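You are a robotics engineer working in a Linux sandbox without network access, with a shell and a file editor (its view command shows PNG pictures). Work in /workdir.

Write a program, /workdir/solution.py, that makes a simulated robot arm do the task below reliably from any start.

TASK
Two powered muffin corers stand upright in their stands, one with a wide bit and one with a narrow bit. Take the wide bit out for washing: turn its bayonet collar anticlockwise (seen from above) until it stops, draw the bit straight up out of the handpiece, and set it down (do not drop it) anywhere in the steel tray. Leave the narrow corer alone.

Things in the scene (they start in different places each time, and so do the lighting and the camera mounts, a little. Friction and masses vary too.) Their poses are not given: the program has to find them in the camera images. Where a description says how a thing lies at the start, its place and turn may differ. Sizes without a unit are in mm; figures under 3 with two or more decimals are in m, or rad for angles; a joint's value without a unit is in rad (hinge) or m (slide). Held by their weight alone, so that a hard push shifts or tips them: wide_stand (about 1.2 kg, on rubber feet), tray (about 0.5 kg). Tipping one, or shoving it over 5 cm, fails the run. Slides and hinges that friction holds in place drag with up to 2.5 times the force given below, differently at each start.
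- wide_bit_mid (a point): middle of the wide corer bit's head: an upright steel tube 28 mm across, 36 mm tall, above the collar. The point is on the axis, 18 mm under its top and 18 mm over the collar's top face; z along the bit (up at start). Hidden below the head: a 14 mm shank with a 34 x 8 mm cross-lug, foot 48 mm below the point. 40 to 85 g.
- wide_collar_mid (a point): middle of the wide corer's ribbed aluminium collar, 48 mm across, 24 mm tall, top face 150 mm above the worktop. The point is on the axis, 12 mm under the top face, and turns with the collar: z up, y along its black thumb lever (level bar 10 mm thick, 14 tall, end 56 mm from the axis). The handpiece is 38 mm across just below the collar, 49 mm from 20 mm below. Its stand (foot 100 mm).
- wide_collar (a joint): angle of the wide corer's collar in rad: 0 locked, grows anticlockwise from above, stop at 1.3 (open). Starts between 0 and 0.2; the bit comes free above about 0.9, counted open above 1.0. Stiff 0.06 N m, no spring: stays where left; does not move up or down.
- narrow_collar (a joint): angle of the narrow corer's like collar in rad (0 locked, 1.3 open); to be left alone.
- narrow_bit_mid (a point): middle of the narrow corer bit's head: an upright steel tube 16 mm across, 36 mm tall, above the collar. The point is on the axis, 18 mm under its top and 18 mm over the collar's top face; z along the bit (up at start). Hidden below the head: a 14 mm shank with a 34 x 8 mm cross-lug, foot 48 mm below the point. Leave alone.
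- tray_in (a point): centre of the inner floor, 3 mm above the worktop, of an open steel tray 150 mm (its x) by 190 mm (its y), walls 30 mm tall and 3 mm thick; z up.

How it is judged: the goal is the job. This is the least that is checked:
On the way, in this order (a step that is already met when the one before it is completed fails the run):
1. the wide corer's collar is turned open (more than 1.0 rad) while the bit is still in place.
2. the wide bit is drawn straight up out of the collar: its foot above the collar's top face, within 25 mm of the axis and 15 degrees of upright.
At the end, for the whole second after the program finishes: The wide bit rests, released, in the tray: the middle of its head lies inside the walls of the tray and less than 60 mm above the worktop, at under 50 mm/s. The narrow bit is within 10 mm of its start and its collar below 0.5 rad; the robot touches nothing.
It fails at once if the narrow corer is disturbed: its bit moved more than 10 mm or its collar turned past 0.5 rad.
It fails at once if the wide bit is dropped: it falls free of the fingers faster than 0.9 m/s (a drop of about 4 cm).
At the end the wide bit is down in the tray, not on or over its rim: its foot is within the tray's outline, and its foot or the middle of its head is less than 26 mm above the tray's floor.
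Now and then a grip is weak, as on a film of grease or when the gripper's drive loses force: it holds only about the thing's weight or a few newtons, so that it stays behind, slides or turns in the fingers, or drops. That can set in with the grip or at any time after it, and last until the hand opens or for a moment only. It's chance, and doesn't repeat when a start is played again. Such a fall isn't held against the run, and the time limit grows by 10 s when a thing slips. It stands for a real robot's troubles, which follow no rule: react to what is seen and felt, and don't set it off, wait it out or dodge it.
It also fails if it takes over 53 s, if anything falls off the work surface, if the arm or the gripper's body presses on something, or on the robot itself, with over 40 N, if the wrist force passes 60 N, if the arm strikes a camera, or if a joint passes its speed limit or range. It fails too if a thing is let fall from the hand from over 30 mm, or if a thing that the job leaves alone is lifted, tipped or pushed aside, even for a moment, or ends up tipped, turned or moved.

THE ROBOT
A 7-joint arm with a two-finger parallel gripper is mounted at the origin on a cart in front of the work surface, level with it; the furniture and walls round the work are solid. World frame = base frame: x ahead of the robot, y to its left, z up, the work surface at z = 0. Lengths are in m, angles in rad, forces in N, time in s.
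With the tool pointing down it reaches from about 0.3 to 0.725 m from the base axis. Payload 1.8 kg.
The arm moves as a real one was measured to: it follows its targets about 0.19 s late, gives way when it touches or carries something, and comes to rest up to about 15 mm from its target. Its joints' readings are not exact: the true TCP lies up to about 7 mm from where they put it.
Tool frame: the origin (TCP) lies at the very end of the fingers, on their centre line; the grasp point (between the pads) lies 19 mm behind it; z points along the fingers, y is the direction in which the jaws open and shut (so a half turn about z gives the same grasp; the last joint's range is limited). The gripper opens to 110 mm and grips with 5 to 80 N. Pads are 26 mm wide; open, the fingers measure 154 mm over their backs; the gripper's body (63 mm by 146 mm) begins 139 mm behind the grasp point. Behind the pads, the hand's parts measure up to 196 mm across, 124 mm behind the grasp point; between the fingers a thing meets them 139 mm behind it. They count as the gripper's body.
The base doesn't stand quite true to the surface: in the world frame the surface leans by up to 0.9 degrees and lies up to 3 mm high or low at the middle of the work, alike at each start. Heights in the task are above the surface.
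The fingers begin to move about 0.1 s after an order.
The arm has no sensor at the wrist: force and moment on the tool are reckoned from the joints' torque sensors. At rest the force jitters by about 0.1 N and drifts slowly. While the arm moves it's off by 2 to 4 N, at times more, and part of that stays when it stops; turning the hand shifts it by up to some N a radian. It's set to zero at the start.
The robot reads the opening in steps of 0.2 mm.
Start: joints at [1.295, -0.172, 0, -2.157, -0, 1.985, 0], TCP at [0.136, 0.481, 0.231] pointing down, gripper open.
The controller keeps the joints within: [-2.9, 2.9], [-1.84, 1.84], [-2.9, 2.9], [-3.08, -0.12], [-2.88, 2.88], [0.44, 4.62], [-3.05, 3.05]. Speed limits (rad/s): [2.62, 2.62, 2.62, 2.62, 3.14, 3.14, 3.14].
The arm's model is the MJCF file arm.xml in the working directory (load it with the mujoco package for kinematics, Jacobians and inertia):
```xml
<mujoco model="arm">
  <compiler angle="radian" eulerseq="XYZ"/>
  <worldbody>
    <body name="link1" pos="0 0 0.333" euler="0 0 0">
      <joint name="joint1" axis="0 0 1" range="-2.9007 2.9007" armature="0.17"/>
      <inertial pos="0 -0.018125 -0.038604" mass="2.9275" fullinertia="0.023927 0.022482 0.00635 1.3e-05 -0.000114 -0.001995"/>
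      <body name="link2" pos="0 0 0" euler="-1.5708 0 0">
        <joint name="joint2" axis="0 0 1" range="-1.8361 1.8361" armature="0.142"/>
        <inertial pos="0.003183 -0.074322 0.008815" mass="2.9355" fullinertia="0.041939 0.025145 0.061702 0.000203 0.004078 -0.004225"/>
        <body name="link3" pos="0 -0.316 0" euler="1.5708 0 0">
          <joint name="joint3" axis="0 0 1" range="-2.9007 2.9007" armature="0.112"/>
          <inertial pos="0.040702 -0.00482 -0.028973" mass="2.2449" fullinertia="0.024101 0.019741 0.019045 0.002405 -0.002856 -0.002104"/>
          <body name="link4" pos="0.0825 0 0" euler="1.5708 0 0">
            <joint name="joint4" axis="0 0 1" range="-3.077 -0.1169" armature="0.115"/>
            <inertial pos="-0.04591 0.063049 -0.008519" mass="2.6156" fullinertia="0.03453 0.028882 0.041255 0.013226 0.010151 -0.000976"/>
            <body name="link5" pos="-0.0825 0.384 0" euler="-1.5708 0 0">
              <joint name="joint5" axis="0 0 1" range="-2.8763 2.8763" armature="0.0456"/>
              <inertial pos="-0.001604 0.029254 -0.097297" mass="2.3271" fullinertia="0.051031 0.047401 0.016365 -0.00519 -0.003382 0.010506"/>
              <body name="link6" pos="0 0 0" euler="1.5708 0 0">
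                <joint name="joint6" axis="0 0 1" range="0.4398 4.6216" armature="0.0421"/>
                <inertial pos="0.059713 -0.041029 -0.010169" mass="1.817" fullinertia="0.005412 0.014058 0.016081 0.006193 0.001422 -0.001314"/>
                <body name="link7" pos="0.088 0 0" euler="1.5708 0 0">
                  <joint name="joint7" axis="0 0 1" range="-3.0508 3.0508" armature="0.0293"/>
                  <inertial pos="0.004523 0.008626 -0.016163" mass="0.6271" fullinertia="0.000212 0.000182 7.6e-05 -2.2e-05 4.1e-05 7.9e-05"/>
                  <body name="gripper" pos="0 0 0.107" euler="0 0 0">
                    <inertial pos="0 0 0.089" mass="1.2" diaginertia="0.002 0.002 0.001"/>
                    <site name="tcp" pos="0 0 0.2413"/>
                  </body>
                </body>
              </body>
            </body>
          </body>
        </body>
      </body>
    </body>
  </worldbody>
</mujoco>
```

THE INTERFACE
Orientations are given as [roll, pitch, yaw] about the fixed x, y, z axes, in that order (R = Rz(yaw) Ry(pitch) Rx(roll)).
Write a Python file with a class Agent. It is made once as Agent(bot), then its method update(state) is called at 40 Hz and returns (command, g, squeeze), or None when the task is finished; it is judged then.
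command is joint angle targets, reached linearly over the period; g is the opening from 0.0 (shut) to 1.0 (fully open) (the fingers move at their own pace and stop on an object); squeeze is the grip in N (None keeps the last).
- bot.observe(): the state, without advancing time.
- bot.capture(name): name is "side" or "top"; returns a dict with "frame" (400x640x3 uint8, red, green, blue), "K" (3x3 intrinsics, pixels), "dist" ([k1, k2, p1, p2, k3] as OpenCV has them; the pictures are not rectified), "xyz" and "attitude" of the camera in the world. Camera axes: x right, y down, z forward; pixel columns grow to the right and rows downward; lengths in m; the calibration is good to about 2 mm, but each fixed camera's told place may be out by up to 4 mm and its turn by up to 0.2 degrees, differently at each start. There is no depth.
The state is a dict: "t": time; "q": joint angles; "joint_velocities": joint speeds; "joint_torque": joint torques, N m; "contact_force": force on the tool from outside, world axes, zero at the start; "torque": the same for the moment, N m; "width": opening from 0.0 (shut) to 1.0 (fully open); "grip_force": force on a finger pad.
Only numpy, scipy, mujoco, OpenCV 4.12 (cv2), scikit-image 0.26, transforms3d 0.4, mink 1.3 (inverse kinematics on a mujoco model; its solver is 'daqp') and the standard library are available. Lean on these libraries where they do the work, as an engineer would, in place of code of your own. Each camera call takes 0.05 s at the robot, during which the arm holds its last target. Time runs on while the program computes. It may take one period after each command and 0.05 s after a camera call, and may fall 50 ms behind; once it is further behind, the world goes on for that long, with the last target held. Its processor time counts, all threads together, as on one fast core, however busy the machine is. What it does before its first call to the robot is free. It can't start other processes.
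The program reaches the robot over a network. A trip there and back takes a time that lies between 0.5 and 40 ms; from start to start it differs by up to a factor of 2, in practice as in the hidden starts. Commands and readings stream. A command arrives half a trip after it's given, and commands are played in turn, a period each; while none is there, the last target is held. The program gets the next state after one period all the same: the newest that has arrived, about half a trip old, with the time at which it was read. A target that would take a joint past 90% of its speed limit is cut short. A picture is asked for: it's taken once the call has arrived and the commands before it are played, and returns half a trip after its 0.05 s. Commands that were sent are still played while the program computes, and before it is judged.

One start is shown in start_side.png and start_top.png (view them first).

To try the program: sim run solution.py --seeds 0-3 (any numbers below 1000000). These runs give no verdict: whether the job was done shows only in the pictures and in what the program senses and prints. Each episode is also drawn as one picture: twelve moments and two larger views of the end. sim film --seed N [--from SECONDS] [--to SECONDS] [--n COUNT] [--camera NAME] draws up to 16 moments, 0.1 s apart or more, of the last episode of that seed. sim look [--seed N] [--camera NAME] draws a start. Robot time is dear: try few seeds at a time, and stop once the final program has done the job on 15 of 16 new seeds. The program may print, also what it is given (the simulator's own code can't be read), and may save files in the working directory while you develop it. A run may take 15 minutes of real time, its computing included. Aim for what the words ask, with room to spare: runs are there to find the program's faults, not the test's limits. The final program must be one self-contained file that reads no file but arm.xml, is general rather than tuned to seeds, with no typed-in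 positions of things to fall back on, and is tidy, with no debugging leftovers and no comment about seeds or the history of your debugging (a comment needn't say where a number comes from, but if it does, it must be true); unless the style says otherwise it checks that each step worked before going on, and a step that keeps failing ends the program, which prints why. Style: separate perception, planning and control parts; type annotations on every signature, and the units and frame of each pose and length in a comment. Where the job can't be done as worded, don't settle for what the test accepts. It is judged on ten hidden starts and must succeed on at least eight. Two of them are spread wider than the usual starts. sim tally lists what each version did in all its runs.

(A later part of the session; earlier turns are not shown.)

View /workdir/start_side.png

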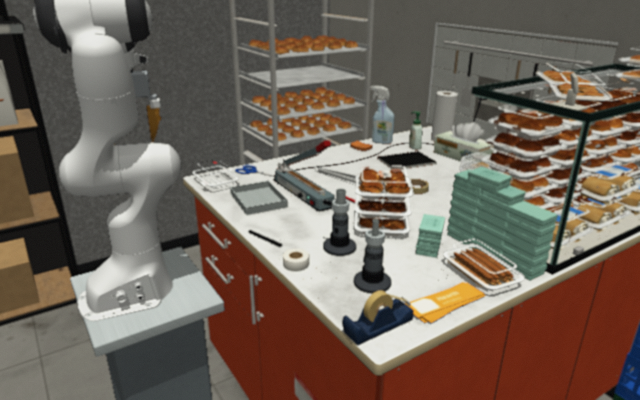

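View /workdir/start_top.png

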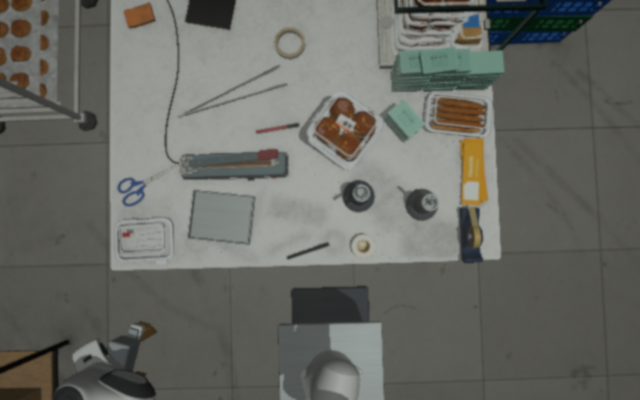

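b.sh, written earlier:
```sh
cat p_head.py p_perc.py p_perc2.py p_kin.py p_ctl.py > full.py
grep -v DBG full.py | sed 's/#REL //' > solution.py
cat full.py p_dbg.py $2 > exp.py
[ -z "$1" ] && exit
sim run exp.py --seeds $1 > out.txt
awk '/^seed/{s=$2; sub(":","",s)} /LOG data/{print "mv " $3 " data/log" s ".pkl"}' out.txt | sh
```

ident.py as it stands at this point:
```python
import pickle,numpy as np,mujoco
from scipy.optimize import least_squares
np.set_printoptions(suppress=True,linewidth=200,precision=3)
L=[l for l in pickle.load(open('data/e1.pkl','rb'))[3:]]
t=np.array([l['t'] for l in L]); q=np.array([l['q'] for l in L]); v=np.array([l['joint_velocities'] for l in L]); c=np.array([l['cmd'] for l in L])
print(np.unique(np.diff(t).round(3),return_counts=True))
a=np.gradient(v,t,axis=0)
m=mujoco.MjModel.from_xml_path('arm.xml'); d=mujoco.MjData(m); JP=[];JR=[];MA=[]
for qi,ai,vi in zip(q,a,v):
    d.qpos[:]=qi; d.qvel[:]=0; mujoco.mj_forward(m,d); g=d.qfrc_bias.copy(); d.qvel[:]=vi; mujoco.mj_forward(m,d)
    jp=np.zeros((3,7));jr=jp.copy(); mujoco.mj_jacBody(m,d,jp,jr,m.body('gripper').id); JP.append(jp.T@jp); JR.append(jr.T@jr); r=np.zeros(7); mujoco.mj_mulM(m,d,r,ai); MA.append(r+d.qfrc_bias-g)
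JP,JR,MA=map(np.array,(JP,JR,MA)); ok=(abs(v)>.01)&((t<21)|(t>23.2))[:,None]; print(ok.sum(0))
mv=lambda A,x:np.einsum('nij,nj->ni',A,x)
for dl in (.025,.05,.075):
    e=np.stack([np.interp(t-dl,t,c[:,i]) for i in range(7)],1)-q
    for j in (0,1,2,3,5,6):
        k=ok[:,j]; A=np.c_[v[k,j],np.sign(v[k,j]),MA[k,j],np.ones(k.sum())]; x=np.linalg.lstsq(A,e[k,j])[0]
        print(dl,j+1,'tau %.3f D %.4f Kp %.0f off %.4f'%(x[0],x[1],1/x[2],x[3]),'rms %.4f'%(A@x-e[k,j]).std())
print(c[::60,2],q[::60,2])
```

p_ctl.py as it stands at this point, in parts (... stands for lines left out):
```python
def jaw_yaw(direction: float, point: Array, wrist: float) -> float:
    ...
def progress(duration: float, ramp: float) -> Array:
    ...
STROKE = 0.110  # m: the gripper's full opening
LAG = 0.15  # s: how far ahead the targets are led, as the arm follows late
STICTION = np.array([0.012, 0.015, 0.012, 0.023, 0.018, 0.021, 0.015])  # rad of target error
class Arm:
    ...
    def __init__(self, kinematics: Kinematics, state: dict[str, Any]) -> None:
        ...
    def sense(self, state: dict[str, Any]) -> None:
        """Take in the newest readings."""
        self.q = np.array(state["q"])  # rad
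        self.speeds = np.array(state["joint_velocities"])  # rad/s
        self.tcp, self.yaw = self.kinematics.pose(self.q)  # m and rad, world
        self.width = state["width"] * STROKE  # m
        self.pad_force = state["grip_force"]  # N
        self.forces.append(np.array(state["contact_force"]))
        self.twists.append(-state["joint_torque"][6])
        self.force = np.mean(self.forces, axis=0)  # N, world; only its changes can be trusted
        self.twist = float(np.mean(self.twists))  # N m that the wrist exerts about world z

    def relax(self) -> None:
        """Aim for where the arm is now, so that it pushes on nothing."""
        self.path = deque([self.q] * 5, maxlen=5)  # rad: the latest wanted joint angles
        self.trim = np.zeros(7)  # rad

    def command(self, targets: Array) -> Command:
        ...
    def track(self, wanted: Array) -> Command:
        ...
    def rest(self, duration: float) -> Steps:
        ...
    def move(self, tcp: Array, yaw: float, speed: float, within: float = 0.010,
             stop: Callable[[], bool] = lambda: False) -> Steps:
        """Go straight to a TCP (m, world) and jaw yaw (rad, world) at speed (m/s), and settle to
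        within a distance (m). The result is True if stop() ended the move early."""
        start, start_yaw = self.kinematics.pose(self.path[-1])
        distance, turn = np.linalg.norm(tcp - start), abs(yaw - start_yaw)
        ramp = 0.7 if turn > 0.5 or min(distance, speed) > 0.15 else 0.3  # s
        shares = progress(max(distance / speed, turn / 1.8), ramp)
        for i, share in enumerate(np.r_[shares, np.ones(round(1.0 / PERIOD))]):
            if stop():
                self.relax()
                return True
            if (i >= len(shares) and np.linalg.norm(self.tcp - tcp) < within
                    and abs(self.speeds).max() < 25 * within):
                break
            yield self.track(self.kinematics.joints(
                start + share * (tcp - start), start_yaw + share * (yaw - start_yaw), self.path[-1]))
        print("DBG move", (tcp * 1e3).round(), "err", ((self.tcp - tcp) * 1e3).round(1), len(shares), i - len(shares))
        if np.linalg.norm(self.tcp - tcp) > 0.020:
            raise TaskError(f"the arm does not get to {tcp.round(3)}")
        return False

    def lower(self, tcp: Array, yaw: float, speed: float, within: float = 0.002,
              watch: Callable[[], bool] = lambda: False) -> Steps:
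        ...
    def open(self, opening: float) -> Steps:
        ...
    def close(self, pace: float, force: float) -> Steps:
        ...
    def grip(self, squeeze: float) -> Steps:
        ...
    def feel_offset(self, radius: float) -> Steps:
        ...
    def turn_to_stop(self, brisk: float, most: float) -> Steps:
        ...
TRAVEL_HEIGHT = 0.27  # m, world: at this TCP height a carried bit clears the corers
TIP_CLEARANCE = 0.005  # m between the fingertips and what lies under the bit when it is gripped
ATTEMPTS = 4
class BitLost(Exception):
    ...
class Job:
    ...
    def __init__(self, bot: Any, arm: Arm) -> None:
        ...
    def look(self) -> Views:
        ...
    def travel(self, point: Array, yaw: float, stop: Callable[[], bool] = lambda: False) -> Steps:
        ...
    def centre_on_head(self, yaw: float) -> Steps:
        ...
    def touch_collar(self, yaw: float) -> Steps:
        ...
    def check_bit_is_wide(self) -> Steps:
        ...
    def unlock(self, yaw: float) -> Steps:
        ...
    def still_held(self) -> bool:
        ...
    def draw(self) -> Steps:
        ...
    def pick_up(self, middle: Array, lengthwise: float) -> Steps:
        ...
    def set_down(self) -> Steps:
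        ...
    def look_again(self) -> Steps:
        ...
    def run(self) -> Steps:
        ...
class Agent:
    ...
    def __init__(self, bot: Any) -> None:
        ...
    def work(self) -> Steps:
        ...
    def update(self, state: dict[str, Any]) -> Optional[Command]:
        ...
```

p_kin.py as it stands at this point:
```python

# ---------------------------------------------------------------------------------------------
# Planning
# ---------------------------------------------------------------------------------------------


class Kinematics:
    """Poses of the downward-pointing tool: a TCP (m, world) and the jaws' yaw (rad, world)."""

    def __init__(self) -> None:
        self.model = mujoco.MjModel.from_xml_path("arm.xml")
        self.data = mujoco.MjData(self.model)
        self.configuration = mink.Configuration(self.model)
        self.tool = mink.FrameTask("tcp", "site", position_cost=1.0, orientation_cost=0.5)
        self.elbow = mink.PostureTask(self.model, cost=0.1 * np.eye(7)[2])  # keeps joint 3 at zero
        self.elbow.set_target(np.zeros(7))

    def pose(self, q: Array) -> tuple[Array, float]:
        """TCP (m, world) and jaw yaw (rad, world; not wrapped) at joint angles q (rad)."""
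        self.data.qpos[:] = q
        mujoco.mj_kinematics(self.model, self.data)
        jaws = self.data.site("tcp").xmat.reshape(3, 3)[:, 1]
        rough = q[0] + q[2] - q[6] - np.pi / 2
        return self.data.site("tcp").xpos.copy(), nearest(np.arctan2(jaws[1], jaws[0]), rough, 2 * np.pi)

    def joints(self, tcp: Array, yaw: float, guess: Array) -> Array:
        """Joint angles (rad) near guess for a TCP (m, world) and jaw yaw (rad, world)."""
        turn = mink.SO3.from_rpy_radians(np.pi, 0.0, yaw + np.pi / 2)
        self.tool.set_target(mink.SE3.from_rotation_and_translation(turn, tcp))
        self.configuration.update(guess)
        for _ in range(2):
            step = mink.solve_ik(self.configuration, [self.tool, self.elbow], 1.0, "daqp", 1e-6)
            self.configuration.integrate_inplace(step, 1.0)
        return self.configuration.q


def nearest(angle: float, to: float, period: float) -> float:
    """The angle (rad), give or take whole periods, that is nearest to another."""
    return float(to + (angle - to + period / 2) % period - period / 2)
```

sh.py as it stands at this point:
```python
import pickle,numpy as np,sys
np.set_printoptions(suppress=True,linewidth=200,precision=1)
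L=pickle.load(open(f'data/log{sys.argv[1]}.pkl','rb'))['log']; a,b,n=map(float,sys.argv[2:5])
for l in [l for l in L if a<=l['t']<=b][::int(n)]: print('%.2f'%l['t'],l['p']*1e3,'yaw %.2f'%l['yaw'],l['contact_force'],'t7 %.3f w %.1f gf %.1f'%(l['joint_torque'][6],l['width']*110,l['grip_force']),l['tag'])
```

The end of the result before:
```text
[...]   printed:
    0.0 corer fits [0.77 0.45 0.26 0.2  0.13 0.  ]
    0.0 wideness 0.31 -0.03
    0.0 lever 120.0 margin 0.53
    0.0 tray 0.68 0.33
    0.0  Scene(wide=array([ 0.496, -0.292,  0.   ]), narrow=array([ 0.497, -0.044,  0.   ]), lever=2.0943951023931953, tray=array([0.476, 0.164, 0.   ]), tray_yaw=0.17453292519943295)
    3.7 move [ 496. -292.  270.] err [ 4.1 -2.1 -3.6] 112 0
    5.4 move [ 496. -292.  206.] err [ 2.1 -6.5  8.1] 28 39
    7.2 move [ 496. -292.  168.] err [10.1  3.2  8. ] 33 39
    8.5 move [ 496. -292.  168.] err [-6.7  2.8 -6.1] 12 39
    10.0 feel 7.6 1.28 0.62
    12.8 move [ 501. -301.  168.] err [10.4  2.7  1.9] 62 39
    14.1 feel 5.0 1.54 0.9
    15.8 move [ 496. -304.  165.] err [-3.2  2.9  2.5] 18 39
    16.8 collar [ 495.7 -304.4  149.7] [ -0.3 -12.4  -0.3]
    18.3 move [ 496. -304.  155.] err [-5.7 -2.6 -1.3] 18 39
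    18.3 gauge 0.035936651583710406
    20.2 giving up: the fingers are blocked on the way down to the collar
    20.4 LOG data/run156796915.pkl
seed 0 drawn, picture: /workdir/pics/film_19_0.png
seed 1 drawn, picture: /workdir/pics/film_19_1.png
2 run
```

```bash
cd /workdir; sed -e "s#pickle.load(open('data/e1.pkl','rb'))\[3:\]#pickle.load(open('data/log1.pkl','rb'))['log'][3:]#" -e '/^for dl in/,$d' -e 's/((t<21)|(t>23.2))/(t<16)/' ident.py > id2.py; cat >> id2.py <<'E'
for j in range(7):
  for dl in (.025,.05,.075,.1,.125,.15,.175,.2):
    e=np.stack([np.interp(t-dl,t,c[:,i]) for i in range(7)],1)-q
    k=ok[:,j]; A=np.c_[v[k,j],np.sign(v[k,j]),MA[k,j],np.ones(k.sum())]; x=np.linalg.lstsq(A,e[k,j])[0]
    print(dl,j+1,'tau %.3f D %.4f Kp %.0f off %.4f'%(x[0],x[1],1/x[2],x[3]),'rms %.4f'%(A@x-e[k,j]).std())
for i in np.flatnonzero((t>7.5)&(t<8.5)): print(t[i].round(3),((c[i]-q[300])*1e3).round(),((q[i]-q[300])*1e3).round(1),(v[i]*1e3).round())
E
python id2.py; python sh.py 1 16 20.4 4
```

```text
(array([0.025]), array([778]))
[374 429 270 452   4 425 315]
0.025 1 tau 0.207 D -0.0072 Kp 161 off -0.0046 rms 0.0137
0.05 1 tau 0.178 D -0.0021 Kp 166 off -0.0043 rms 0.0099
0.075 1 tau 0.151 D 0.0018 Kp 190 off -0.0038 rms 0.0065
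0.1 1 tau 0.123 D 0.0054 Kp 252 off -0.0035 rms 0.0050
0.125 1 tau 0.097 D 0.0077 Kp 458 off -0.0031 rms 0.0046
0.15 1 tau 0.071 D 0.0086 Kp 1166 off -0.0027 rms 0.0046
0.175 1 tau 0.047 D 0.0077 Kp 8619 off -0.0029 rms 0.0043
0.2 1 tau 0.025 D 0.0048 Kp -1094 off -0.0034 rms 0.0054
0.025 2 tau 0.273 D -0.0023 Kp 151 off -0.0011 rms 0.0293
0.05 2 tau 0.250 D 0.0016 Kp 158 off -0.0018 rms 0.0231
0.075 2 tau 0.226 D 0.0049 Kp 177 off -0.0023 rms 0.0177
0.1 2 tau 0.202 D 0.0075 Kp 226 off -0.0027 rms 0.0137
0.125 2 tau 0.178 D 0.0095 Kp 348 off -0.0030 rms 0.0111
0.15 2 tau 0.154 D 0.0101 Kp 690 off -0.0031 rms 0.0093
0.175 2 tau 0.134 D 0.0072 Kp 5627 off -0.0030 rms 0.0096
0.2 2 tau 0.115 D 0.0032 Kp -1260 off -0.0026 rms 0.0104
0.025 3 tau -0.194 D 0.0046 Kp 203 off 0.0026 rms 0.0077
0.05 3 tau -0.144 D 0.0049 Kp 175 off 0.0029 rms 0.0084
0.075 3 tau -0.059 D 0.0034 Kp 178 off 0.0030 rms 0.0078
0.1 3 tau 0.027 D 0.0030 Kp 233 off 0.0034 rms 0.0076
0.125 3 tau 0.068 D 0.0062 Kp 595 off 0.0034 rms 0.0064
0.15 3 tau 0.050 D 0.0078 Kp 1098 off 0.0034 rms 0.0064
0.175 3 tau 0.054 D 0.0064 Kp 2108 off 0.0035 rms 0.0066
0.2 3 tau 0.077 D 0.0032 Kp -3363 off 0.0034 rms 0.0068
0.025 4 tau 0.285 D -0.0185 Kp 131 off 0.0037 rms 0.0418
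0.05 4 tau 0.262 D -0.0122 Kp 126 off 0.0038 rms 0.0337
0.075 4 tau 0.238 D -0.0061 Kp 132 off 0.0038 rms 0.0249
0.1 4 tau 0.212 D 0.0001 Kp 160 off 0.0037 rms 0.0169
0.125 4 tau 0.181 D 0.0070 Kp 289 off 0.0039 rms 0.0129
0.15 4 tau 0.149 D 0.0114 Kp 1529 off 0.0040 rms 0.0111
0.175 4 tau 0.133 D 0.0069 Kp -636 off 0.0037 rms 0.0134
0.2 4 tau 0.116 D 0.0016 Kp -324 off 0.0036 rms 0.0150
0.025 5 tau -0.001 D 0.0000 Kp -14306 off 0.0000 rms 0.0000
0.05 5 tau -0.001 D 0.0000 Kp -14306 off 0.0000 rms 0.0000
0.075 5 tau -0.001 D 0.0000 Kp -14306 off 0.0000 rms 0.0000
0.1 5 tau -0.001 D 0.0000 Kp -14306 off 0.0000 rms 0.0000
0.125 5 tau -0.126 D -0.0014 Kp -61 off 0.0064 rms 0.0000
0.15 5 tau -0.025 D 0.0047 Kp -314 off -0.0037 rms 0.0000
0.175 5 tau -0.162 D 0.0024 Kp -47 off 0.0041 rms 0.0000
0.2 5 tau -0.288 D 0.0085 Kp -22 off 0.0032 rms 0.0000
0.025 6 tau -0.068 D 0.0231 Kp 73 off 0.0004 rms 0.0393
0.05 6 tau -0.053 D 0.0226 Kp 45 off -0.0001 rms 0.0343
0.075 6 tau -0.015 D 0.0194 Kp 41 off -0.0006 rms 0.0283
0.1 6 tau 0.025 D 0.0180 Kp 59 off -0.0019 rms 0.0217
0.125 6 tau 0.041 D 0.0200 Kp 226 off -0.0025 rms 0.0158
0.15 6 tau 0.066 D 0.0097 Kp -1895 off -0.0032 rms 0.0180
0.175 6 tau 0.074 D 0.0017 Kp -310 off -0.0042 rms 0.0190
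0.2 6 tau 0.064 D -0.0024 Kp -126 off -0.0048 rms 0.0198
0.025 7 tau 0.224 D -0.0162 Kp 3 off -0.0027 rms 0.0263
0.05 7 tau 0.195 D -0.0093 Kp 3 off -0.0014 rms 0.0191
0.075 7 tau 0.167 D -0.0026 Kp 4 off -0.0002 rms 0.0128
0.1 7 tau 0.137 D 0.0040 Kp 8 off 0.0010 rms 0.0092
0.125 7 tau 0.108 D 0.0092 Kp 32 off 0.0022 rms 0.0078
0.15 7 tau 0.082 D 0.0102 Kp -62 off 0.0023 rms 0.0078
0.175 7 tau 0.057 D 0.0106 Kp -19 off 0.0023 rms 0.0084
0.2 7 tau 0.033 D 0.0085 Kp -12 off 0.0015 rms 0.0097
7.517 [-20.  11. -15. -20.  -5.  16. -16.] [ -3.3   2.3   4.5  13.5  -0.   30.6 -10.5] [ 152.  -78.   -2.  146.    4. -114.  139.]
7.542 [-22.  12. -15. -22.  -9.  25. -19.] [-0.3  0.3  4.4 15.9  0.  25.6 -6.8] [  94.  -91.    5.   49.    7. -266.  160.]
7.567 [-24.  14. -15. -23.   5.  31. -23.] [ 1.2 -1.8  4.4 16.1 -0.  18.  -2.4] [  23.  -70.   -1.  -17.   -4. -364.  175.]
7.592 [-24.  15.   3. -18.   9.  38. -26.] [ 1.2 -2.9  4.2 15.2 -0.   8.6  0.8] [  -4.  -20.  -44.  -57.   -7. -378.   39.]
7.617 [-24.  14.  10.  25.   4.  45. -26.] [ 1.1 -3.1  2.5 13.2 -0.   0.8  0.8] [ -13.   15.  -90. -118.   -3. -215.    0.]
7.642 [-12.   5.  11.  28.  -1.  47. -26.] [ 0.5 -2.6  0.   9.3  0.  -1.   0.8] [ -39.   25. -107. -188.    1.   43.   -0.]
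7.667 [  1. -14.  14.  31.  -2.  47. -27.] [-0.8 -1.7 -2.7  4.7  0.  -0.7  0.8] [ -68.   48. -110. -181.    1.   12.    0.]
7.692 [  2. -15.  16.  35.   5.  46. -12.] [-2.8 -0.4 -5.   0.4  0.   0.1  0.4] [-104.   65.  -76. -172.   -4.   58.  -46.]
7.717 [  5. -17.  17.  38.   5.   2.   5.] [-5.9  1.2 -5.8 -3.2  0.   3.1 -1.8] [-142.   84.   -2. -115.   -4.  155. -117.]
7.742 [  7. -18.  17.  40.   7.  -2.   7.] [-8.8  3.3 -5.8 -4.8  0.   8.8 -5.2] [ -95.   89.   -3.  -10.   -6.  283. -147.]
7.767 [  9. -20.  17.  39.   6.  -8.  11.] [-10.4   5.1  -5.8  -4.4   0.   16.9  -9.2] [ -31.   50.   -0.   34.   -5.  358. -168.]
7.792 [  9. -20.  -0.  -6.  -8. -16.  14.] [-10.4   5.6  -5.7  -3.1  -0.   25.9 -12.9] [   5.   -5.   38.   73.    6.  354. -100.]
7.817 [  8.  -9.  -7.  -9.  -9. -22.  15.] [-10.3   5.4  -4.   -0.5   0.   32.7 -13.7] [ 12. -22.  89. 155.   7. 163.  -1.]
7.842 [ -9.   6.  -9. -13.  -5. -23.  15.] [ -9.7   4.8  -1.6   4.3   0.   33.5 -13.7] [ 37. -36. 109. 202.   4. -27.  -0.]
7.867 [-16.  10. -12. -17.  -1. -22.  16.] [ -8.5   3.7   1.2   9.2   0.   32.7 -13.7] [ 65. -55. 112. 196.   1. -34.   5.]
7.892 [-17.  11. -14. -21.  -7.  19. -11.] [ -6.6   2.3   3.5  13.6   0.   30.5 -13. ] [ 101.  -77.   81.  150.    5. -120.   57.]
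7.917 [-20.  13. -15. -23.  -3.  25. -16.] [ -3.6   0.3   4.5  16.1   0.   25.3 -10.7] [ 138.  -89.    8.   51.    2. -272.  110.]
7.942 [-22.  14. -15. -23.  -5.  31. -19.] [-0.7 -1.7  4.5 16.3 -0.  17.6 -7.5] [  93.  -67.    4.  -17.    3. -368.  146.]
7.967 [-24.  16. -16. -18.   5.  39. -22.] [ 0.7 -2.8  4.5 15.4  0.   8.2 -3.4] [  23.  -18.   -1.  -59.   -4. -379.  170.]
7.992 [-24.  13.   3.  24.   8.  45. -25.] [ 0.7 -2.8  4.2 13.3  0.   0.5 -0.1] [  -4.   16.  -43. -123.   -7. -205.   49.]
8.017 [-24.   2.   9.  27.   2.  47. -25.] [ 0.6 -2.4  2.5  9.2 -0.  -1.1 -0. ] [ -12.   27.  -91. -190.   -2.   44.    0.]
8.042 [-12. -14.  11.  31.  -1.  47. -26.] [ 0.1 -1.5  0.   4.6 -0.  -0.8 -0. ] [ -36.   47. -110. -184.    0.   11.    0.]
8.067 [  1. -15.  14.  35.  -0.  46. -26.] [-1.2 -0.2 -2.7  0.2  0.   0.1 -0. ] [ -65.   65. -113. -175.   -0.   61.    0.]
8.092 [  2. -17.  16.  38.   8.   2. -13.] [-3.   1.4 -5.  -3.5  0.   3.2 -0.3] [-100.   82.  -78. -118.   -7.  160.  -41.]
8.117 [  4. -18.  17.  40.   3.  -2.   5.] [-6.   3.4 -6.  -5.1  0.   9.1 -2.4] [-138.   86.   -3.  -11.   -2.  288. -109.]
8.142 [  7. -20.  17.  39.   9.  -9.   8.] [-8.9  5.1 -6.  -4.8  0.  17.3 -5.6] [ -93.   45.   -3.   35.   -8.  364. -141.]
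8.167 [  9. -19.  17.  -6.   2. -16.  11.] [-10.4   5.6  -5.9  -3.5   0.   26.4  -9.5] [ -29.   -8.   -1.   76.   -2.  351. -159.]
8.192 [  9.  -9.  -1.  -9. -10. -22.  14.] [-10.5   5.4  -5.8  -0.7   0.   33.  -13. ] [  5. -21.  40. 161.   8. 156. -92.]
8.217 [  8.   7.  -7. -13. -10. -23.  15.] [-10.4   4.8  -4.1   4.2   0.   33.7 -13.6] [ 12. -36.  90. 203.   8. -26.  -0.]
8.242 [ -9.  10.  -9. -17.  -4. -23.  15.] [ -9.8   3.6  -1.6   9.1   0.   32.8 -13.6] [ 36. -55. 111. 199.   3. -38.  -0.]
8.267 [-16.  11. -12. -21.  -4.  20.  16.] [ -8.6   2.3   1.1  13.6   0.   30.5 -13.6] [  64.  -75.  113.  153.    3. -127.    5.]
8.292 [-17.  13. -14. -23.  -4.  25.  -8.] [ -6.7   0.4   3.5  16.1   0.   25.1 -13. ] [ 101.  -86.   80.   54.    3. -280.   51.]
8.317 [-20.  15. -15. -24.   2.  31. -16.] [ -3.7  -1.6   4.5  16.4  -0.   17.3 -10.8] [ 139.  -65.    7.  -18.   -2. -372.  110.]
8.342 [-22.  16. -15. -19.  -7.  39. -19.] [-0.8 -2.6  4.4 15.5 -0.   7.8 -7.6] [  92.  -15.    4.  -59.    5. -381.  146.]
8.367 [-24.  13. -16.  24.   1.  45. -22.] [ 0.7 -2.7  4.5 13.4  0.   0.1 -3.5] [  24.   16.    0. -127.   -1. -201.  167.]
8.392 [-24.   1.   3.  27.   7.  47. -25.] [ 0.7 -2.2  4.2  9.2  0.  -1.3 -0.2] [  -4.   27.  -44. -192.   -5.   42.   60.]
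8.417 [-24. -14.   9.  31.   4.  47. -25.] [ 0.6 -1.3  2.5  4.5  0.  -1.  -0. ] [ -12.   47.  -91. -187.   -3.   11.    1.]
8.442 [-11. -15.  11.  35.   1.  46. -26.] [0. 0. 0. 0. 0. 0. 0.] [ -37.   65. -110. -178.   -1.   64.    0.]
8.467 [  0. -16.  13.  38.   3.   2. -26.] [-1.3  1.6 -2.7 -3.8  0.   3.2 -0. ] [ -64.   81. -113. -122.   -2.  165.   -0.]
8.492 [-3.  4. -5. -5.  0.  9. -0.] [-3.1  3.6 -5.1 -5.5  0.   9.2 -0.4] [-101.   85.  -78.  -15.   -4.  293.  -45.]
16.02 [ 487.3 -303.3  157.7] yaw -2.62 [-8.   4.4  0.5] t7 -0.314 w 38.2 gf 0.1 touch_collar/rest
16.12 [ 490.5 -301.8  159.7] yaw -2.61 [-7.3  4.1  0.6] t7 -0.240 w 36.3 gf 0.0 touch_collar/lower/move
16.22 [ 492.5 -302.   162.1] yaw -2.62 [-7.4  3.9  0.5] t7 -0.105 w 36.1 gf 0.0 touch_collar/lower/move
16.32 [ 494.  -302.4  166.6] yaw -2.62 [-6.8  4.7  2.5] t7 -0.592 w 35.9 gf 0.0 touch_collar/lower/move
16.42 [ 491.  -300.1  162.9] yaw -2.62 [-6.7  4.4  2. ] t7 -0.535 w 35.9 gf 0.0 touch_collar/lower/move
16.52 [ 488.8 -299.4  154.9] yaw -2.62 [-8.9  6.1 -2.3] t7 -0.579 w 35.9 gf 0.0 touch_collar/lower/move
16.62 [ 495.9 -303.6  156. ] yaw -2.62 [-8.7  5.8 -1.1] t7 -0.715 w 35.9 gf 0.0 touch_collar/lower/move
16.72 [ 495.  -301.   157.4] yaw -2.62 [-7.4  6.6  2.1] t7 -0.484 w 35.9 gf 0.0 touch_collar/lower/move
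16.82 [ 488.3 -301.4  150.3] yaw -2.63 [-8.5  6.5  4.4] t7 -0.756 w 35.9 gf 4.1 touch_collar/lower/move
16.92 [ 492.6 -302.8  151.6] yaw -2.62 [-11.    3.9   0.3] t7 -0.888 w 35.9 gf 2.2 touch_collar/move
17.02 [ 493.9 -301.1  151.3] yaw -2.62 [-9.   5.4  4.3] t7 -0.226 w 35.9 gf 3.3 touch_collar/move
17.12 [ 487.7 -305.5  150.2] yaw -2.64 [-8.   6.4  3.3] t7 -0.949 w 36.1 gf 3.1 touch_collar/move
17.22 [ 492.5 -302.7  153.2] yaw -2.61 [-8.1  4.6 -0.1] t7 -0.430 w 35.9 gf 0.0 touch_collar/move
17.32 [ 498.8 -298.5  156. ] yaw -2.61 [-6.   6.4 -0.5] t7 -0.129 w 35.9 gf 0.8 touch_collar/move
17.42 [ 492.5 -303.6  153.3] yaw -2.63 [-5.4  5.3  1. ] t7 -0.835 w 35.9 gf 0.0 touch_collar/move
17.52 [ 492.  -310.1  151.8] yaw -2.63 [-9.2  3.5 -2.4] t7 -0.783 w 35.9 gf 0.5 touch_collar/move
17.62 [ 502.9 -307.7  159.5] yaw -2.61 [-4.9  3.   2.4] t7 -0.036 w 35.9 gf 1.2 touch_collar/move
17.72 [ 495.6 -298.3  155.4] yaw -2.61 [-7.   8.8  0.7] t7 -0.046 w 35.9 gf 0.0 touch_collar/move
17.82 [ 492.6 -302.3  152.7] yaw -2.63 [-8.6  7.3 -0.9] t7 -0.843 w 35.9 gf 0.2 touch_collar/move
17.92 [ 499.2 -309.4  160.8] yaw -2.62 [-5.8  2.1  5.3] t7 -0.791 w 35.9 gf 0.0 touch_collar/move
18.02 [ 492.6 -299.1  152.9] yaw -2.61 [-8.2  7.1  0.3] t7 -0.058 w 35.9 gf 0.0 touch_collar/move
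18.12 [ 497.  -302.9  155.1] yaw -2.62 [-5.4  5.9 -0.5] t7 -0.072 w 35.9 gf 0.0 touch_collar/move
18.22 [ 495.6 -311.3  160. ] yaw -2.63 [-6.6  0.8  3.9] t7 -0.993 w 35.9 gf 0.0 touch_collar/move
18.32 [ 490.2 -304.7  151.2] yaw -2.62 [-8.3  3.1 -1.2] t7 -0.417 w 35.9 gf 1.2 check_bit_is_wide/close
18.42 [ 496.9 -302.5  153. ] yaw -2.61 [-7.5  5.   1.2] t7 -0.306 w 35.7 gf 2.1 unlock/open
18.52 [ 494.9 -302.9  152.6] yaw -2.61 [-8.   4.5  0.2] t7 -0.620 w 49.4 gf 0.0 unlock/open
18.62 [ 493.9 -302.8  151.5] yaw -2.61 [-7.1  4.9 -0.1] t7 -0.501 w 63.9 gf 0.0 unlock/lower/move
18.72 [ 493.7 -302.7  151.1] yaw -2.61 [-6.5  4.5  0.6] t7 -0.558 w 65.8 gf 0.0 unlock/lower/move
18.82 [ 491.7 -303.2  148.2] yaw -2.61 [-6.5  5.1  0.8] t7 -0.674 w 66.0 gf 0.0 unlock/lower/move
18.92 [ 487.5 -303.7  140.3] yaw -2.62 [-8.   3.1  1. ] t7 -0.381 w 66.0 gf 0.0 unlock/lower/move
19.02 [ 493.5 -302.5  134.1] yaw -2.61 [-7.4  3.2 -0.5] t7 -0.104 w 66.0 gf 0.0 unlock/lower/move
19.12 [ 498.1 -300.8  131.1] yaw -2.61 [-4.6  5.5  2.5] t7 -0.132 w 66.0 gf 0.0 unlock/lower/move
19.22 [ 487.2 -302.4  120.4] yaw -2.63 [-8.6  5.  -1.6] t7 -0.881 w 66.0 gf 0.0 unlock/lower/move
19.32 [ 491.8 -309.3  117.2] yaw -2.62 [-8.   3.7 -3.9] t7 -0.574 w 66.0 gf 0.0 unlock/lower/move
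19.42 [ 504.6 -307.3  126.9] yaw -2.61 [-3.2  3.8  1.9] t7 0.016 w 66.0 gf 0.0 unlock/lower/move
19.52 [ 499.1 -299.6  129.7] yaw -2.61 [-6.6  7.3  2.3] t7 -0.325 w 66.0 gf 0.0 unlock/lower/move
19.62 [ 488.2 -302.9  121.8] yaw -2.63 [-10.4   5.3  -2.4] t7 -0.923 w 66.0 gf 0.0 unlock/lower/move
19.72 [ 493.7 -311.3  121.8] yaw -2.62 [-8.5  2.2 -1.9] t7 -0.633 w 66.0 gf 0.0 unlock/lower/move
19.82 [ 504.  -307.8  130.4] yaw -2.61 [-3.5  3.4  3.5] t7 -0.014 w 66.0 gf 0.0 unlock/lower/move
19.92 [ 495.9 -297.3  126.6] yaw -2.61 [-6.5  7.8  1.2] t7 -0.330 w 66.0 gf 0.0 unlock/lower/move
20.02 [ 487.6 -301.4  117.8] yaw -2.63 [-9.8  5.7 -5.1] t7 -0.890 w 66.0 gf 0.0 unlock/lower/move
20.12 [ 497.2 -313.5  124.6] yaw -2.62 [-8.7  3.4 -1.4] t7 -0.609 w 66.0 gf 0.0 unlock/lower/move
20.22 [ 502.4 -307.3  132.1] yaw -2.61 [-6.6  3.5  3.4] t7 -0.053 w 66.0 gf 0.0 
20.32 [ 494.5 -295.1  124.1] yaw -2.61 [-7.6  7.4 -4.1] t7 -0.307 w 66.0 gf 0.0
```

```bash
cd /workdir; cat > id3.py <<'E'
import os; os.environ['OMP_NUM_THREADS']=os.environ['OPENBLAS_NUM_THREADS']='1'
import pickle,numpy as np,mujoco
from scipy.optimize import least_squares
from scipy.signal import lfilter
from multiprocessing import Pool
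np.set_printoptions(suppress=True,linewidth=200,precision=3)
dt=.005
m=mujoco.MjModel.from_xml_path('arm.xml'); m.opt.gravity[:]=0; m.opt.timestep=dt; m.opt.integrator=3; m.opt.noslip_iterations=5; d=mujoco.MjData(m)
def arr(L,T): L=[l for l in L if l['t']<T]; return [np.array([l[k] for l in L]) for k in ('t','q','cmd')]
D=[arr(pickle.load(open('data/e1.pkl','rb'))[1:],21.2),arr([l for l in pickle.load(open('data/e1.pkl','rb')) if l['t']>23.2],40),arr(pickle.load(open('data/osc1.pkl','rb'))['log'][1:],4.8),arr(pickle.load(open('data/osc0.pkl','rb'))['log'][1:],4.2)]
jp=np.zeros((3,7));jr=jp.copy();B=m.body('gripper').id
def setup(x): m.dof_damping[:]=x[7:14]*x[:7]; m.dof_frictionloss[:]=x[14:21]*x[:7]
def step(x,u):
    e=u-d.qpos; mujoco.mj_jacBody(m,d,jp,jr,B); w=e-x[25]*d.qvel
    d.qfrc_applied[:]=x[:7]*e+x[23]*jp.T@(jp@w)+x[24]*jr.T@(jr@w); mujoco.mj_step(m,d)
def res(lx):
    x=np.exp(lx); setup(x); o=[]
    for t,q,c in D:
        mujoco.mj_resetData(m,d); d.qpos[:]=q[0]; mujoco.mj_forward(m,d); T=t[0]+np.arange(len(t)*5)*dt
        U=np.stack([np.interp(T-x[21],t,c[:,j]) for j in range(7)],1); a=np.exp(-dt/x[22]); U=lfilter([1-a],[1,-a],U-U[0],axis=0)+U[0]; Q=[]
        for i,u in enumerate(U):
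            if i%5==0: Q.append(d.qpos.copy())
            step(x,u)
        o.append((np.array(Q)-q)*1e3)
    return np.r_[np.vstack(o).ravel(),(lx-x0)*4]
x0=np.log(np.r_[[80,80,80,60,40,25,20],[.1]*7,[.014,.018,.014,.026,.03,.024,.015],.08,.03,50,2,.05])
if __name__=='__main__':
    P=Pool(4)
    def jac(x):
        R=P.map(res,[x]+[x+.02*e for e in np.eye(len(x))]); return (np.array(R[1:])-R[0]).T/.02
    print(res(x0).std())
    r=least_squares(res,x0,jac,loss='soft_l1',f_scale=2,max_nfev=30); x=np.exp(r.x); np.save('data/x.npy',x)
    print(x[:21].reshape(3,7),x[21:],r.fun[:-26].reshape(-1,7).std(0))
E
cp data/log0.pkl data/osc0.pkl; cp data/log1.pkl data/osc1.pkl; time python id3.py
```

```text
13.181360118192158
[[ 47.723  32.585  24.796  31.036  38.939  33.468 455.239]
 [  0.116   0.222   0.148   0.237   0.101   0.088   0.133]
 [  0.015   0.04    0.02    0.039   0.03    0.023   0.017]] [  0.082   0.03  451.079   5.489   0.091] [0.982 1.716 1.337 1.618 0.528 2.072 5.479]
WARNING: Nan, Inf or huge value in QACC at DOF 5. The simulation is unstable. Time = 0.0150.

WARNING: Nan, Inf or huge value in QACC at DOF 0. The simulation is unstable. Time = 0.0150.

WARNING: Nan, Inf or huge value in QACC at DOF 0. The simulation is unstable. Time = 0.0150.

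WARNING: Nan, Inf or huge value in QACC at DOF 0. The simulation is unstable. Time = 0.0150.


real	0m28.389s
user	1m23.398s
sys	0m0.368s
```

```bash
cd /workdir; rm -f MUJOCO_LOG.TXT; sed -i 's/^x0=.*/x0=np.log(np.r_[[40,30,40,28,35,25,15],[.12,.22,.15,.23,.1,.09,.13],[.016,.04,.018,.04,.03,.028,.02],.08,.03,450,6,.09])/; s/(lx-x0)\*4/(lx-x0)*20/' id3.py; python id3.py | grep -v -e WARN -e '^$'
cat > s2.py <<'E'
from id3 import *
import itertools
from full import Kinematics,progress
x=np.load('data/x.npy'); K=Kinematics(); Q0=np.array([1.295,-.172,0,-2.157,0,1.985,0])
W=[([.55,-.1,.27],-1.8,.4,.7),([.55,-.1,.206],-1.8,.15,.3),([.55,-.1,.168],-1.8,.07,.3),([.55,-.108,.168],-3.3,.05,.7),([.545,-.108,.165],-3.3,.05,.3),([.545,-.108,.15],-3.3,.025,.3),([.545,-.108,.155],-3.3,.05,.3),([.545,-.108,.125],-3.3,.06,.3),([.545,-.108,.155],-3.3,.07,.3),([.545,-.108,.2],-3.3,.045,.3),([.545,-.108,.27],-3.3,.15,.3),([.45,.28,.27],-1.6,.4,.7),([.45,.28,.08],-1.6,.25,.7),([.45,.28,.04],-1.6,.03,.3)]
R=[];q=Q0;p0,y0=K.pose(q);ends=[];sl=[]
for p,y,s,r in W:
    p=np.array(p); sh=progress(max(np.linalg.norm(p-p0)/s,abs(y-y0)/1.8),r); a=len(R)
    for u in np.r_[sh,np.ones(20)]: q=K.joints(p0+u*(p-p0),y0+u*(y-y0),q); R.append(q)
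    ends.append(len(R)-1); sl+=list(range(a,len(R))) if np.linalg.norm((p-p0)[:2])<.001 else []; p0,y0=p,y
R=np.array(R); PR=np.array([K.pose(q)[0] for q in R])
def sim(a):
    mode,fr,w,ki,cl,lag=a; out=[]
    for dl,fs in ((0,1),(.03,.8),(.015,1.2)):
        xx=x.copy(); xx[14:21]*=fs; setup(xx); mujoco.mj_resetData(m,d); d.qpos[:]=Q0; mujoco.mj_forward(m,d)
        U=[Q0]*60; f=Q0.copy(); lean=np.zeros(7); I=lean.copy(); P=[]; n=int(round((x[21]+dl)/dt))
        for i,r in enumerate(R):
            P.append(K.pose(d.qpos)[0]); e=R[max(0,i-lag)]-d.qpos; dr=r-R[max(0,i-1)]
            lean=np.clip(lean+dr/w,-1,1); mv=abs(r-R[max(0,i-12)])/.3
            I=I+ki*.025*e.clip(-.01,.01)/(1+(mv.max()/cl)**2)
            if mode: b=np.linalg.solve(np.diag(x[:7])+x[23]*jp.T@jp+x[24]*jr.T@jr,lean*x[14:21]*x[:7])
            else: b=lean*np.array([.010,.012,.01,.016,.018,.022,.015])
            u=r+fr*b+I; u0=U[-1]
            for k in range(5):
                U.append(u0+(u-u0)*(k+1)/5); f+=(U[-1-max(0,n-4)]-f)*(1-np.exp(-dt/x[22])); step(xx,f)
        E=(np.array(P)-PR)*1e3; en=np.linalg.norm(E[ends],axis=1); la=np.linalg.norm(E[sl,:2],axis=1); out.append([en.mean(),en.max(),la.mean(),la.max()])
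    return np.mean(out,0)
if __name__=='__main__':
    A=list(itertools.product([0,1],[0,.7,1],[.001,.004],[0,2,3.5],[.05,.2],[8,10])); O=Pool(4).map(sim,A)
    for md in (0,1):
        for o,a in sorted([z for z in zip(O,A) if z[1][0]==md],key=lambda z:z[0]@[1,.3,1,.3])[:6]: print(o,a)
    print(min([z for z in zip(O,A) if z[1][1]==0],key=lambda z:z[0][0]))
E
python s2.py
```

```text
4.526573618402195
[[47.272 31.444 20.357 30.918 34.987 32.975 36.068]
 [ 0.116  0.224  0.164  0.238  0.1    0.089  0.14 ]
 [ 0.014  0.04   0.023  0.038  0.03   0.023  0.019]] [  0.081   0.029 451.43    5.694   0.093] [0.992 1.706 1.409 1.634 0.064 2.143 5.641]
[3.885 6.311 2.731 6.408] (0, 0, 0.001, 0, 0.05, 8)
[3.885 6.311 2.731 6.408] (0, 0, 0.001, 0, 0.05, 10)
[3.885 6.311 2.731 6.408] (0, 0, 0.001, 0, 0.2, 8)
[3.885 6.311 2.731 6.408] (0, 0, 0.001, 0, 0.2, 10)
[3.885 6.311 2.731 6.408] (0, 0, 0.004, 0, 0.05, 8)
[3.885 6.311 2.731 6.408] (0, 0, 0.004, 0, 0.05, 10)
[1.903 3.987 1.335 4.625] (1, 0.7, 0.001, 0, 0.05, 8)
[1.903 3.987 1.335 4.625] (1, 0.7, 0.001, 0, 0.05, 10)
[1.903 3.987 1.335 4.625] (1, 0.7, 0.001, 0, 0.2, 8)
[1.903 3.987 1.335 4.625] (1, 0.7, 0.001, 0, 0.2, 10)
[2.011 3.795 1.335 4.624] (1, 0.7, 0.004, 0, 0.05, 8)
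[2.011 3.795 1.335 4.624] (1, 0.7, 0.004, 0, 0.05, 10)
(array([3.635, 7.418, 3.349, 9.195]), (0, 0, 0.001, 2, 0.2, 10))
```

```bash
cd /workdir; python - <<'E'
s=open('s2.py').read()
s=s.replace("I=I+ki*.025*e.clip(-.01,.01)/(1+(mv.max()/cl)**2)","ec=PR[max(0,i-lag)]-P[-1]; C=(C if i else 0)*(1-.025*leak*min(1,mv.max()/.1))+ki*.025*ec/(1+(mv.max()/cl)**2); J=np.zeros((6,7)); mujoco.mj_jacSite(m,d,J[:3],J[3:],0); J[:,2]=0; I=np.linalg.pinv(J)[:,:3]@C")
s=s.replace("mode,fr,w,ki,cl,lag=a;","leak,fr,w,ki,cl,lag=a; mode=1;").replace("[0,1],[0,.7,1],[.001,.004],[0,2,3.5],[.05,.2],[8,10]","[0,2],[0,.5,.7,.85],[.002],[1.5,3],[.05,.2],[8,10]").replace("for md in (0,1)","for md in (0,2)")
open('s3.py','w').write(s)
E
python s3.py
```

```text
[1.986 3.69  1.117 6.489] (0, 0.85, 0.002, 1.5, 0.05, 10)
[1.946 3.814 1.128 6.544] (0, 0.85, 0.002, 1.5, 0.05, 8)
[1.88  3.427 1.203 7.109] (0, 0.7, 0.002, 1.5, 0.05, 10)
[1.981 3.751 1.243 6.37 ] (0, 0.85, 0.002, 1.5, 0.2, 10)
[1.824 3.634 1.22  7.202] (0, 0.7, 0.002, 1.5, 0.05, 8)
[1.841 3.332 1.332 7.231] (0, 0.7, 0.002, 1.5, 0.2, 10)
[1.582 3.107 0.997 5.687] (2, 0.7, 0.002, 1.5, 0.05, 10)
[1.624 3.2   1.011 5.72 ] (2, 0.7, 0.002, 1.5, 0.05, 8)
[1.678 3.49  0.961 5.707] (2, 0.85, 0.002, 1.5, 0.05, 10)
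[1.709 3.142 1.077 5.794] (2, 0.7, 0.002, 1.5, 0.2, 10)
[1.726 3.125 1.142 5.702] (2, 0.5, 0.002, 1.5, 0.05, 8)
[1.76  3.167 1.13  5.657] (2, 0.5, 0.002, 1.5, 0.05, 10)
(array([2.029, 4.018, 1.712, 6.415]), (2, 0, 0.002, 3, 0.05, 8))
```

```bash
cd /workdir; python - <<'E'
s=open('p_ctl.py').read()
a=s.index('LAG = '); b=s.index('\n\nclass Arm')
s=s[:a]+'''LAG = 9  # periods by which the readings trail the commands
# The arm's springiness and friction, from a model fitted to recorded motions.
JOINT_STIFFNESS = np.diag([47.0, 31.0, 20.0, 31.0, 35.0, 33.0, 36.0])  # N m/rad
FLANGE_STIFFNESS = np.diag([450.0] * 3 + [5.7] * 3)  # N/m and N m/rad
JOINT_FRICTION = np.array([0.66, 1.26, 0.47, 1.17, 1.05, 0.76, 0.68])  # N m
'''+s[b:]
s=s.replace('''        self.path = deque([self.q] * 5, maxlen=5)  # rad: the latest wanted joint angles
        self.trim = np.zeros(7)  # rad
''','''        self.wanted = self.q  # rad
        self.trail = deque([self.tcp] * 13, maxlen=13)  # m, world: the latest wanted TCPs
        self.lean = np.zeros(7)  # -1..1: the way each joint was last asked to go
        self.trim = np.zeros(3)  # m, world: integrated TCP error
''')
a=s.index('    def track'); b=s.index('    def rest')
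s=s[:a]+'''    def track(self, tcp: Array, yaw: float) -> Command:
        """Command that takes the tool to a TCP (m, world) and jaw yaw (rad) in spite of friction."""
        wanted = self.kinematics.joints(tcp, yaw, self.wanted)
        self.lean = np.clip(self.lean + (wanted - self.wanted) / 0.002, -1.0, 1.0)
        self.wanted = wanted
        at_tcp, at_flange = self.kinematics.jacobians(wanted)
        stiffness = JOINT_STIFFNESS + at_flange.T @ FLANGE_STIFFNESS @ at_flange
        unstick = np.linalg.solve(stiffness, 0.75 * JOINT_FRICTION * self.lean)

        # What error is left is integrated at low speed and forgotten at high speed.
        self.trail.append(tcp)
        haste = np.linalg.norm(tcp - self.trail[0]) / 0.006
        self.trim *= 1 - PERIOD * min(2.0, haste)
        self.trim += 2.0 * PERIOD * (self.trail[-1 - LAG] - self.tcp) / (1 + haste**2)
        self.trim = self.trim.clip(-0.015, 0.015)
        return self.command(wanted + unstick + np.linalg.pinv(at_tcp)[:, :3] @ self.trim)

'''+s[b:]
s=s.replace('''self.track(self.kinematics.joints(
                start + share * (tcp - start), start_yaw + share * (yaw - start_yaw), self.path[-1]))''','self.track(start + share * (tcp - start), start_yaw + share * (yaw - start_yaw))')
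s=s.replace('.path[-1]','.wanted').replace('-state["joint_torque"][6]','-state["torque"][2]')
open('p_ctl.py','w').write(s)
s=open('p_kin.py').read()
s=s.replace('''# keeps joint 3 at zero
        self.elbow.set_target(np.zeros(7))''','# keeps joint 3 still').replace('''        self.configuration.update(guess)''','''        self.elbow.set_target(guess)
        self.configuration.update(guess)''')
s=s.replace('''    def joints(''','''    def jacobians(self, q: Array) -> tuple[Array, Array]:
        """World-axes Jacobians (6 x 7, linear over angular) of the TCP and the flange at q (rad)."""
        self.pose(q)
        mujoco.mj_comPos(self.model, self.data)
        tcp, flange = np.zeros((2, 6, 7))
        mujoco.mj_jacSite(self.model, self.data, tcp[:3], tcp[3:], self.model.site("tcp").id)
        mujoco.mj_jacBody(self.model, self.data, flange[:3], flange[3:], self.model.body("gripper").id)
        return tcp, flange

    def joints(''')
open('p_kin.py','w').write(s)
E
sed -i "s/'t7 %.3f w/'tz %.3f t7 %.3f w/; s/%(l\['joint_torque'\]/%(l['torque'][2],l['joint_torque']/" sh.py
sh b.sh 0-1; cat out.txt
```

```text
seed 0: stopped at 53.00 s: out of time (53.0 s, 0.65 s of it while the program computed)
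  peaks (forces smoothed over 0.04 s; joint_speed as a share of its limit): {'wrist_N': 6.33, 'joint_speed': 0.66}
  printed:
    0.0 corer fits [0.79 0.58 0.17 0.16 0.02 0.  ]
    0.0 wideness 0.1 -0.24
    0.0 lever 64.0 margin 0.92
    0.0 tray 0.73 0.35
    0.0  Scene(wide=array([0.561, 0.047, 0.   ]), narrow=array([ 0.604, -0.207,  0.   ]), lever=1.117010721276371, tray=array([0.464, 0.256, 0.   ]), tray_yaw=-0.2617993877991494)
    3.1 move [561.  47. 270.] err [-5.2 -4.7 -5.2] 88 1
    4.6 move [561.  47. 206.] err [ 0.3 -0.8 -3.9] 28 34
    5.6 move [561.  47. 168.] err [-1.3 -1.  -0.4] 33 6
    5.9 move [561.  47. 168.] err [-0.8 -0.9 -1.4] 12 0
    7.6 feel 5.7 1.14 0.85
    9.6 move [558.  41. 168.] err [ 0.1 -0.1 -0.6] 62 10
    11.2 feel 1.0 2.03 3.14
    11.8 move [557.  41. 165.] err [-1.4 -0.9  0.3] 13 0
    13.0 collar [556.9  41.2 151.8] [-4.1 -5.8  1.8]
    14.1 move [557.  41. 157.] err [-1.3 -0.9 -1. ] 16 26
    14.5 gauge 0.0268579185520362
    16.6 move [557.  41. 127.] err [-1.9 -1.  -2.6] 31 39
    17.5 grip 44.8 20.0 [556.1  39.8 124.6]
    20.4 the collar's stop was not felt: gripping it again
    21.8 move [557.  41. 127.] err [ 0.  -0.4 -1.9] 22 22
    22.7 grip 45.4 20.0 [555.2  39.5 124.7]
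    27.7 the collar's stop was not felt: gripping it again
    29.1 move [557.  41. 127.] err [ 0.3 -0.6 -1.8] 22 24
    30.0 grip 45.8 20.0 [557.8  35.8 125.2]
    35.1 the collar's stop was not felt: gripping it again
    36.3 move [557.  41. 127.] err [ 0.7 -0.1 -1.3] 22 15
    37.2 grip 44.6 20.4 [561.8  39.5 126.6]
    38.3 stop 0.25 0.23 0.07
    39.6 move [557.  41. 157.] err [ 0.9 -0.7 -1.4] 29 8
    41.0 grip 25.3 29.9 [559.7  39.7 156.3]
    42.2 move [560.  40. 198.] err [-0.6  0.2 -6.9] 48 0
    43.0 move [560.  40. 270.] err [-0.8  0.3 -8.4] 30 2
    44.6 move [464. 256. 270.] err [-1.   2.6 -2.1] 59 4
    46.8 move [464. 256.  81.] err [ 1.  -1.1 -3.6] 57 32
    48.7 floor [0.4635 0.2534 0.0363]
    50.9 move [464. 254. 240.] err [-1.3 -0.1  1. ] 50 0
    52.6 move [136. 481. 270.] err [-3.  -4.6 -2.9] 67 0
seed 1: ran (51.74 s, 0.73 s of it while the program computed)
  peaks (forces smoothed over 0.04 s; joint_speed as a share of its limit): {'wrist_N': 6.16, 'joint_speed': 0.68}
  printed:
    0.0 corer fits [0.77 0.45 0.26 0.2  0.13 0.  ]
    0.0 wideness 0.31 -0.03
    0.0 lever 120.0 margin 0.53
    0.0 tray 0.68 0.33
    0.0  Scene(wide=array([ 0.496, -0.292,  0.   ]), narrow=array([ 0.497, -0.044,  0.   ]), lever=2.0943951023931953, tray=array([0.476, 0.164, 0.   ]), tray_yaw=0.17453292519943295)
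    3.7 move [ 496. -292.  270.] err [-4.2 -0.  -6.7] 112 3
    5.3 move [ 496. -292.  206.] err [ 0.6  0.3 -3.9] 28 33
    6.2 move [ 496. -292.  168.] err [-1.   0.8 -0.3] 33 6
    6.5 move [ 496. -292.  168.] err [-0.6  0.6 -1.3] 12 0
    7.8 feel 10.7 1.66 0.9
    9.8 move [ 501. -301.  168.] err [-0.1  0.2 -0.8] 62 10
    11.0 feel 6.6 1.99 1.33
    12.1 move [ 495. -304.  165.] err [ 1.1  0.7 -1.4] 17 20
    13.2 collar [ 495.  -304.1  151.7] [ -1.  -12.1   1.7]
    14.2 move [ 495. -304.  157.] err [ 0.5  0.9 -1.7] 15 24
    14.6 gauge 0.0268579185520362
    16.7 move [ 495. -304.  127.] err [-0.8  1.3 -2.8] 30 39
    17.6 grip 44.6 20.0 [ 494.6 -302.2  124. ]
    20.5 the collar's stop was not felt: gripping it again
    21.7 move [ 495. -304.  127.] err [ 0.  -0.6 -1.8] 22 18
    22.6 grip 45.4 20.0 [ 495.6 -303.6  125.2]
    27.7 the collar's stop was not felt: gripping it again
    29.0 move [ 495. -304.  127.] err [ 0.1  0.8 -1.8] 22 24
    29.9 grip 46.0 19.5 [ 495.7 -303.4  125.4]
    33.7 stop 1.11 0.56 0.44
    35.6 move [ 495. -304.  157.] err [-0.8  1.5 -0.9] 29 32
    37.0 grip 25.2 30.0 [ 494.4 -302.6  156.2]
    38.2 move [ 494. -303.  198.] err [-1.9  1.1 -6.6] 48 0
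    39.0 move [ 494. -303.  270.] err [-2.1  1.4 -9.1] 30 2
    41.0 move [476. 164. 270.] err [-5.5  2.6 -4.9] 74 5
    43.2 move [476. 164.  81.] err [ 1.  -1.  -3.6] 57 34
    45.0 floor [0.4755 0.1621 0.0372]
    47.3 move [476. 162. 240.] err [-0.5  0.9  0.9] 50 0
    49.1 move [136. 481. 270.] err [-3.  -5.7 -3.1] 74 0
    49.8 move [136. 481. 232.] err [-0.1 -1.7 -2.1] 21 7
    49.9 blobs [35.5 26.8  1.2  1.1  1.   0.4  0.4  0.   0.   0. ]
    49.9 loose (array([0.46590716, 0.17918654, 0.014     ]), 2.272176191241072)
    49.9 done: the wide bit is seen in the tray
    49.9 LOG data/run278938199.pkl
seed 0 drawn, picture: /workdir/pics/film_21_0.png
seed 1 drawn, picture: /workdir/pics/film_21_1.png
2 run
```

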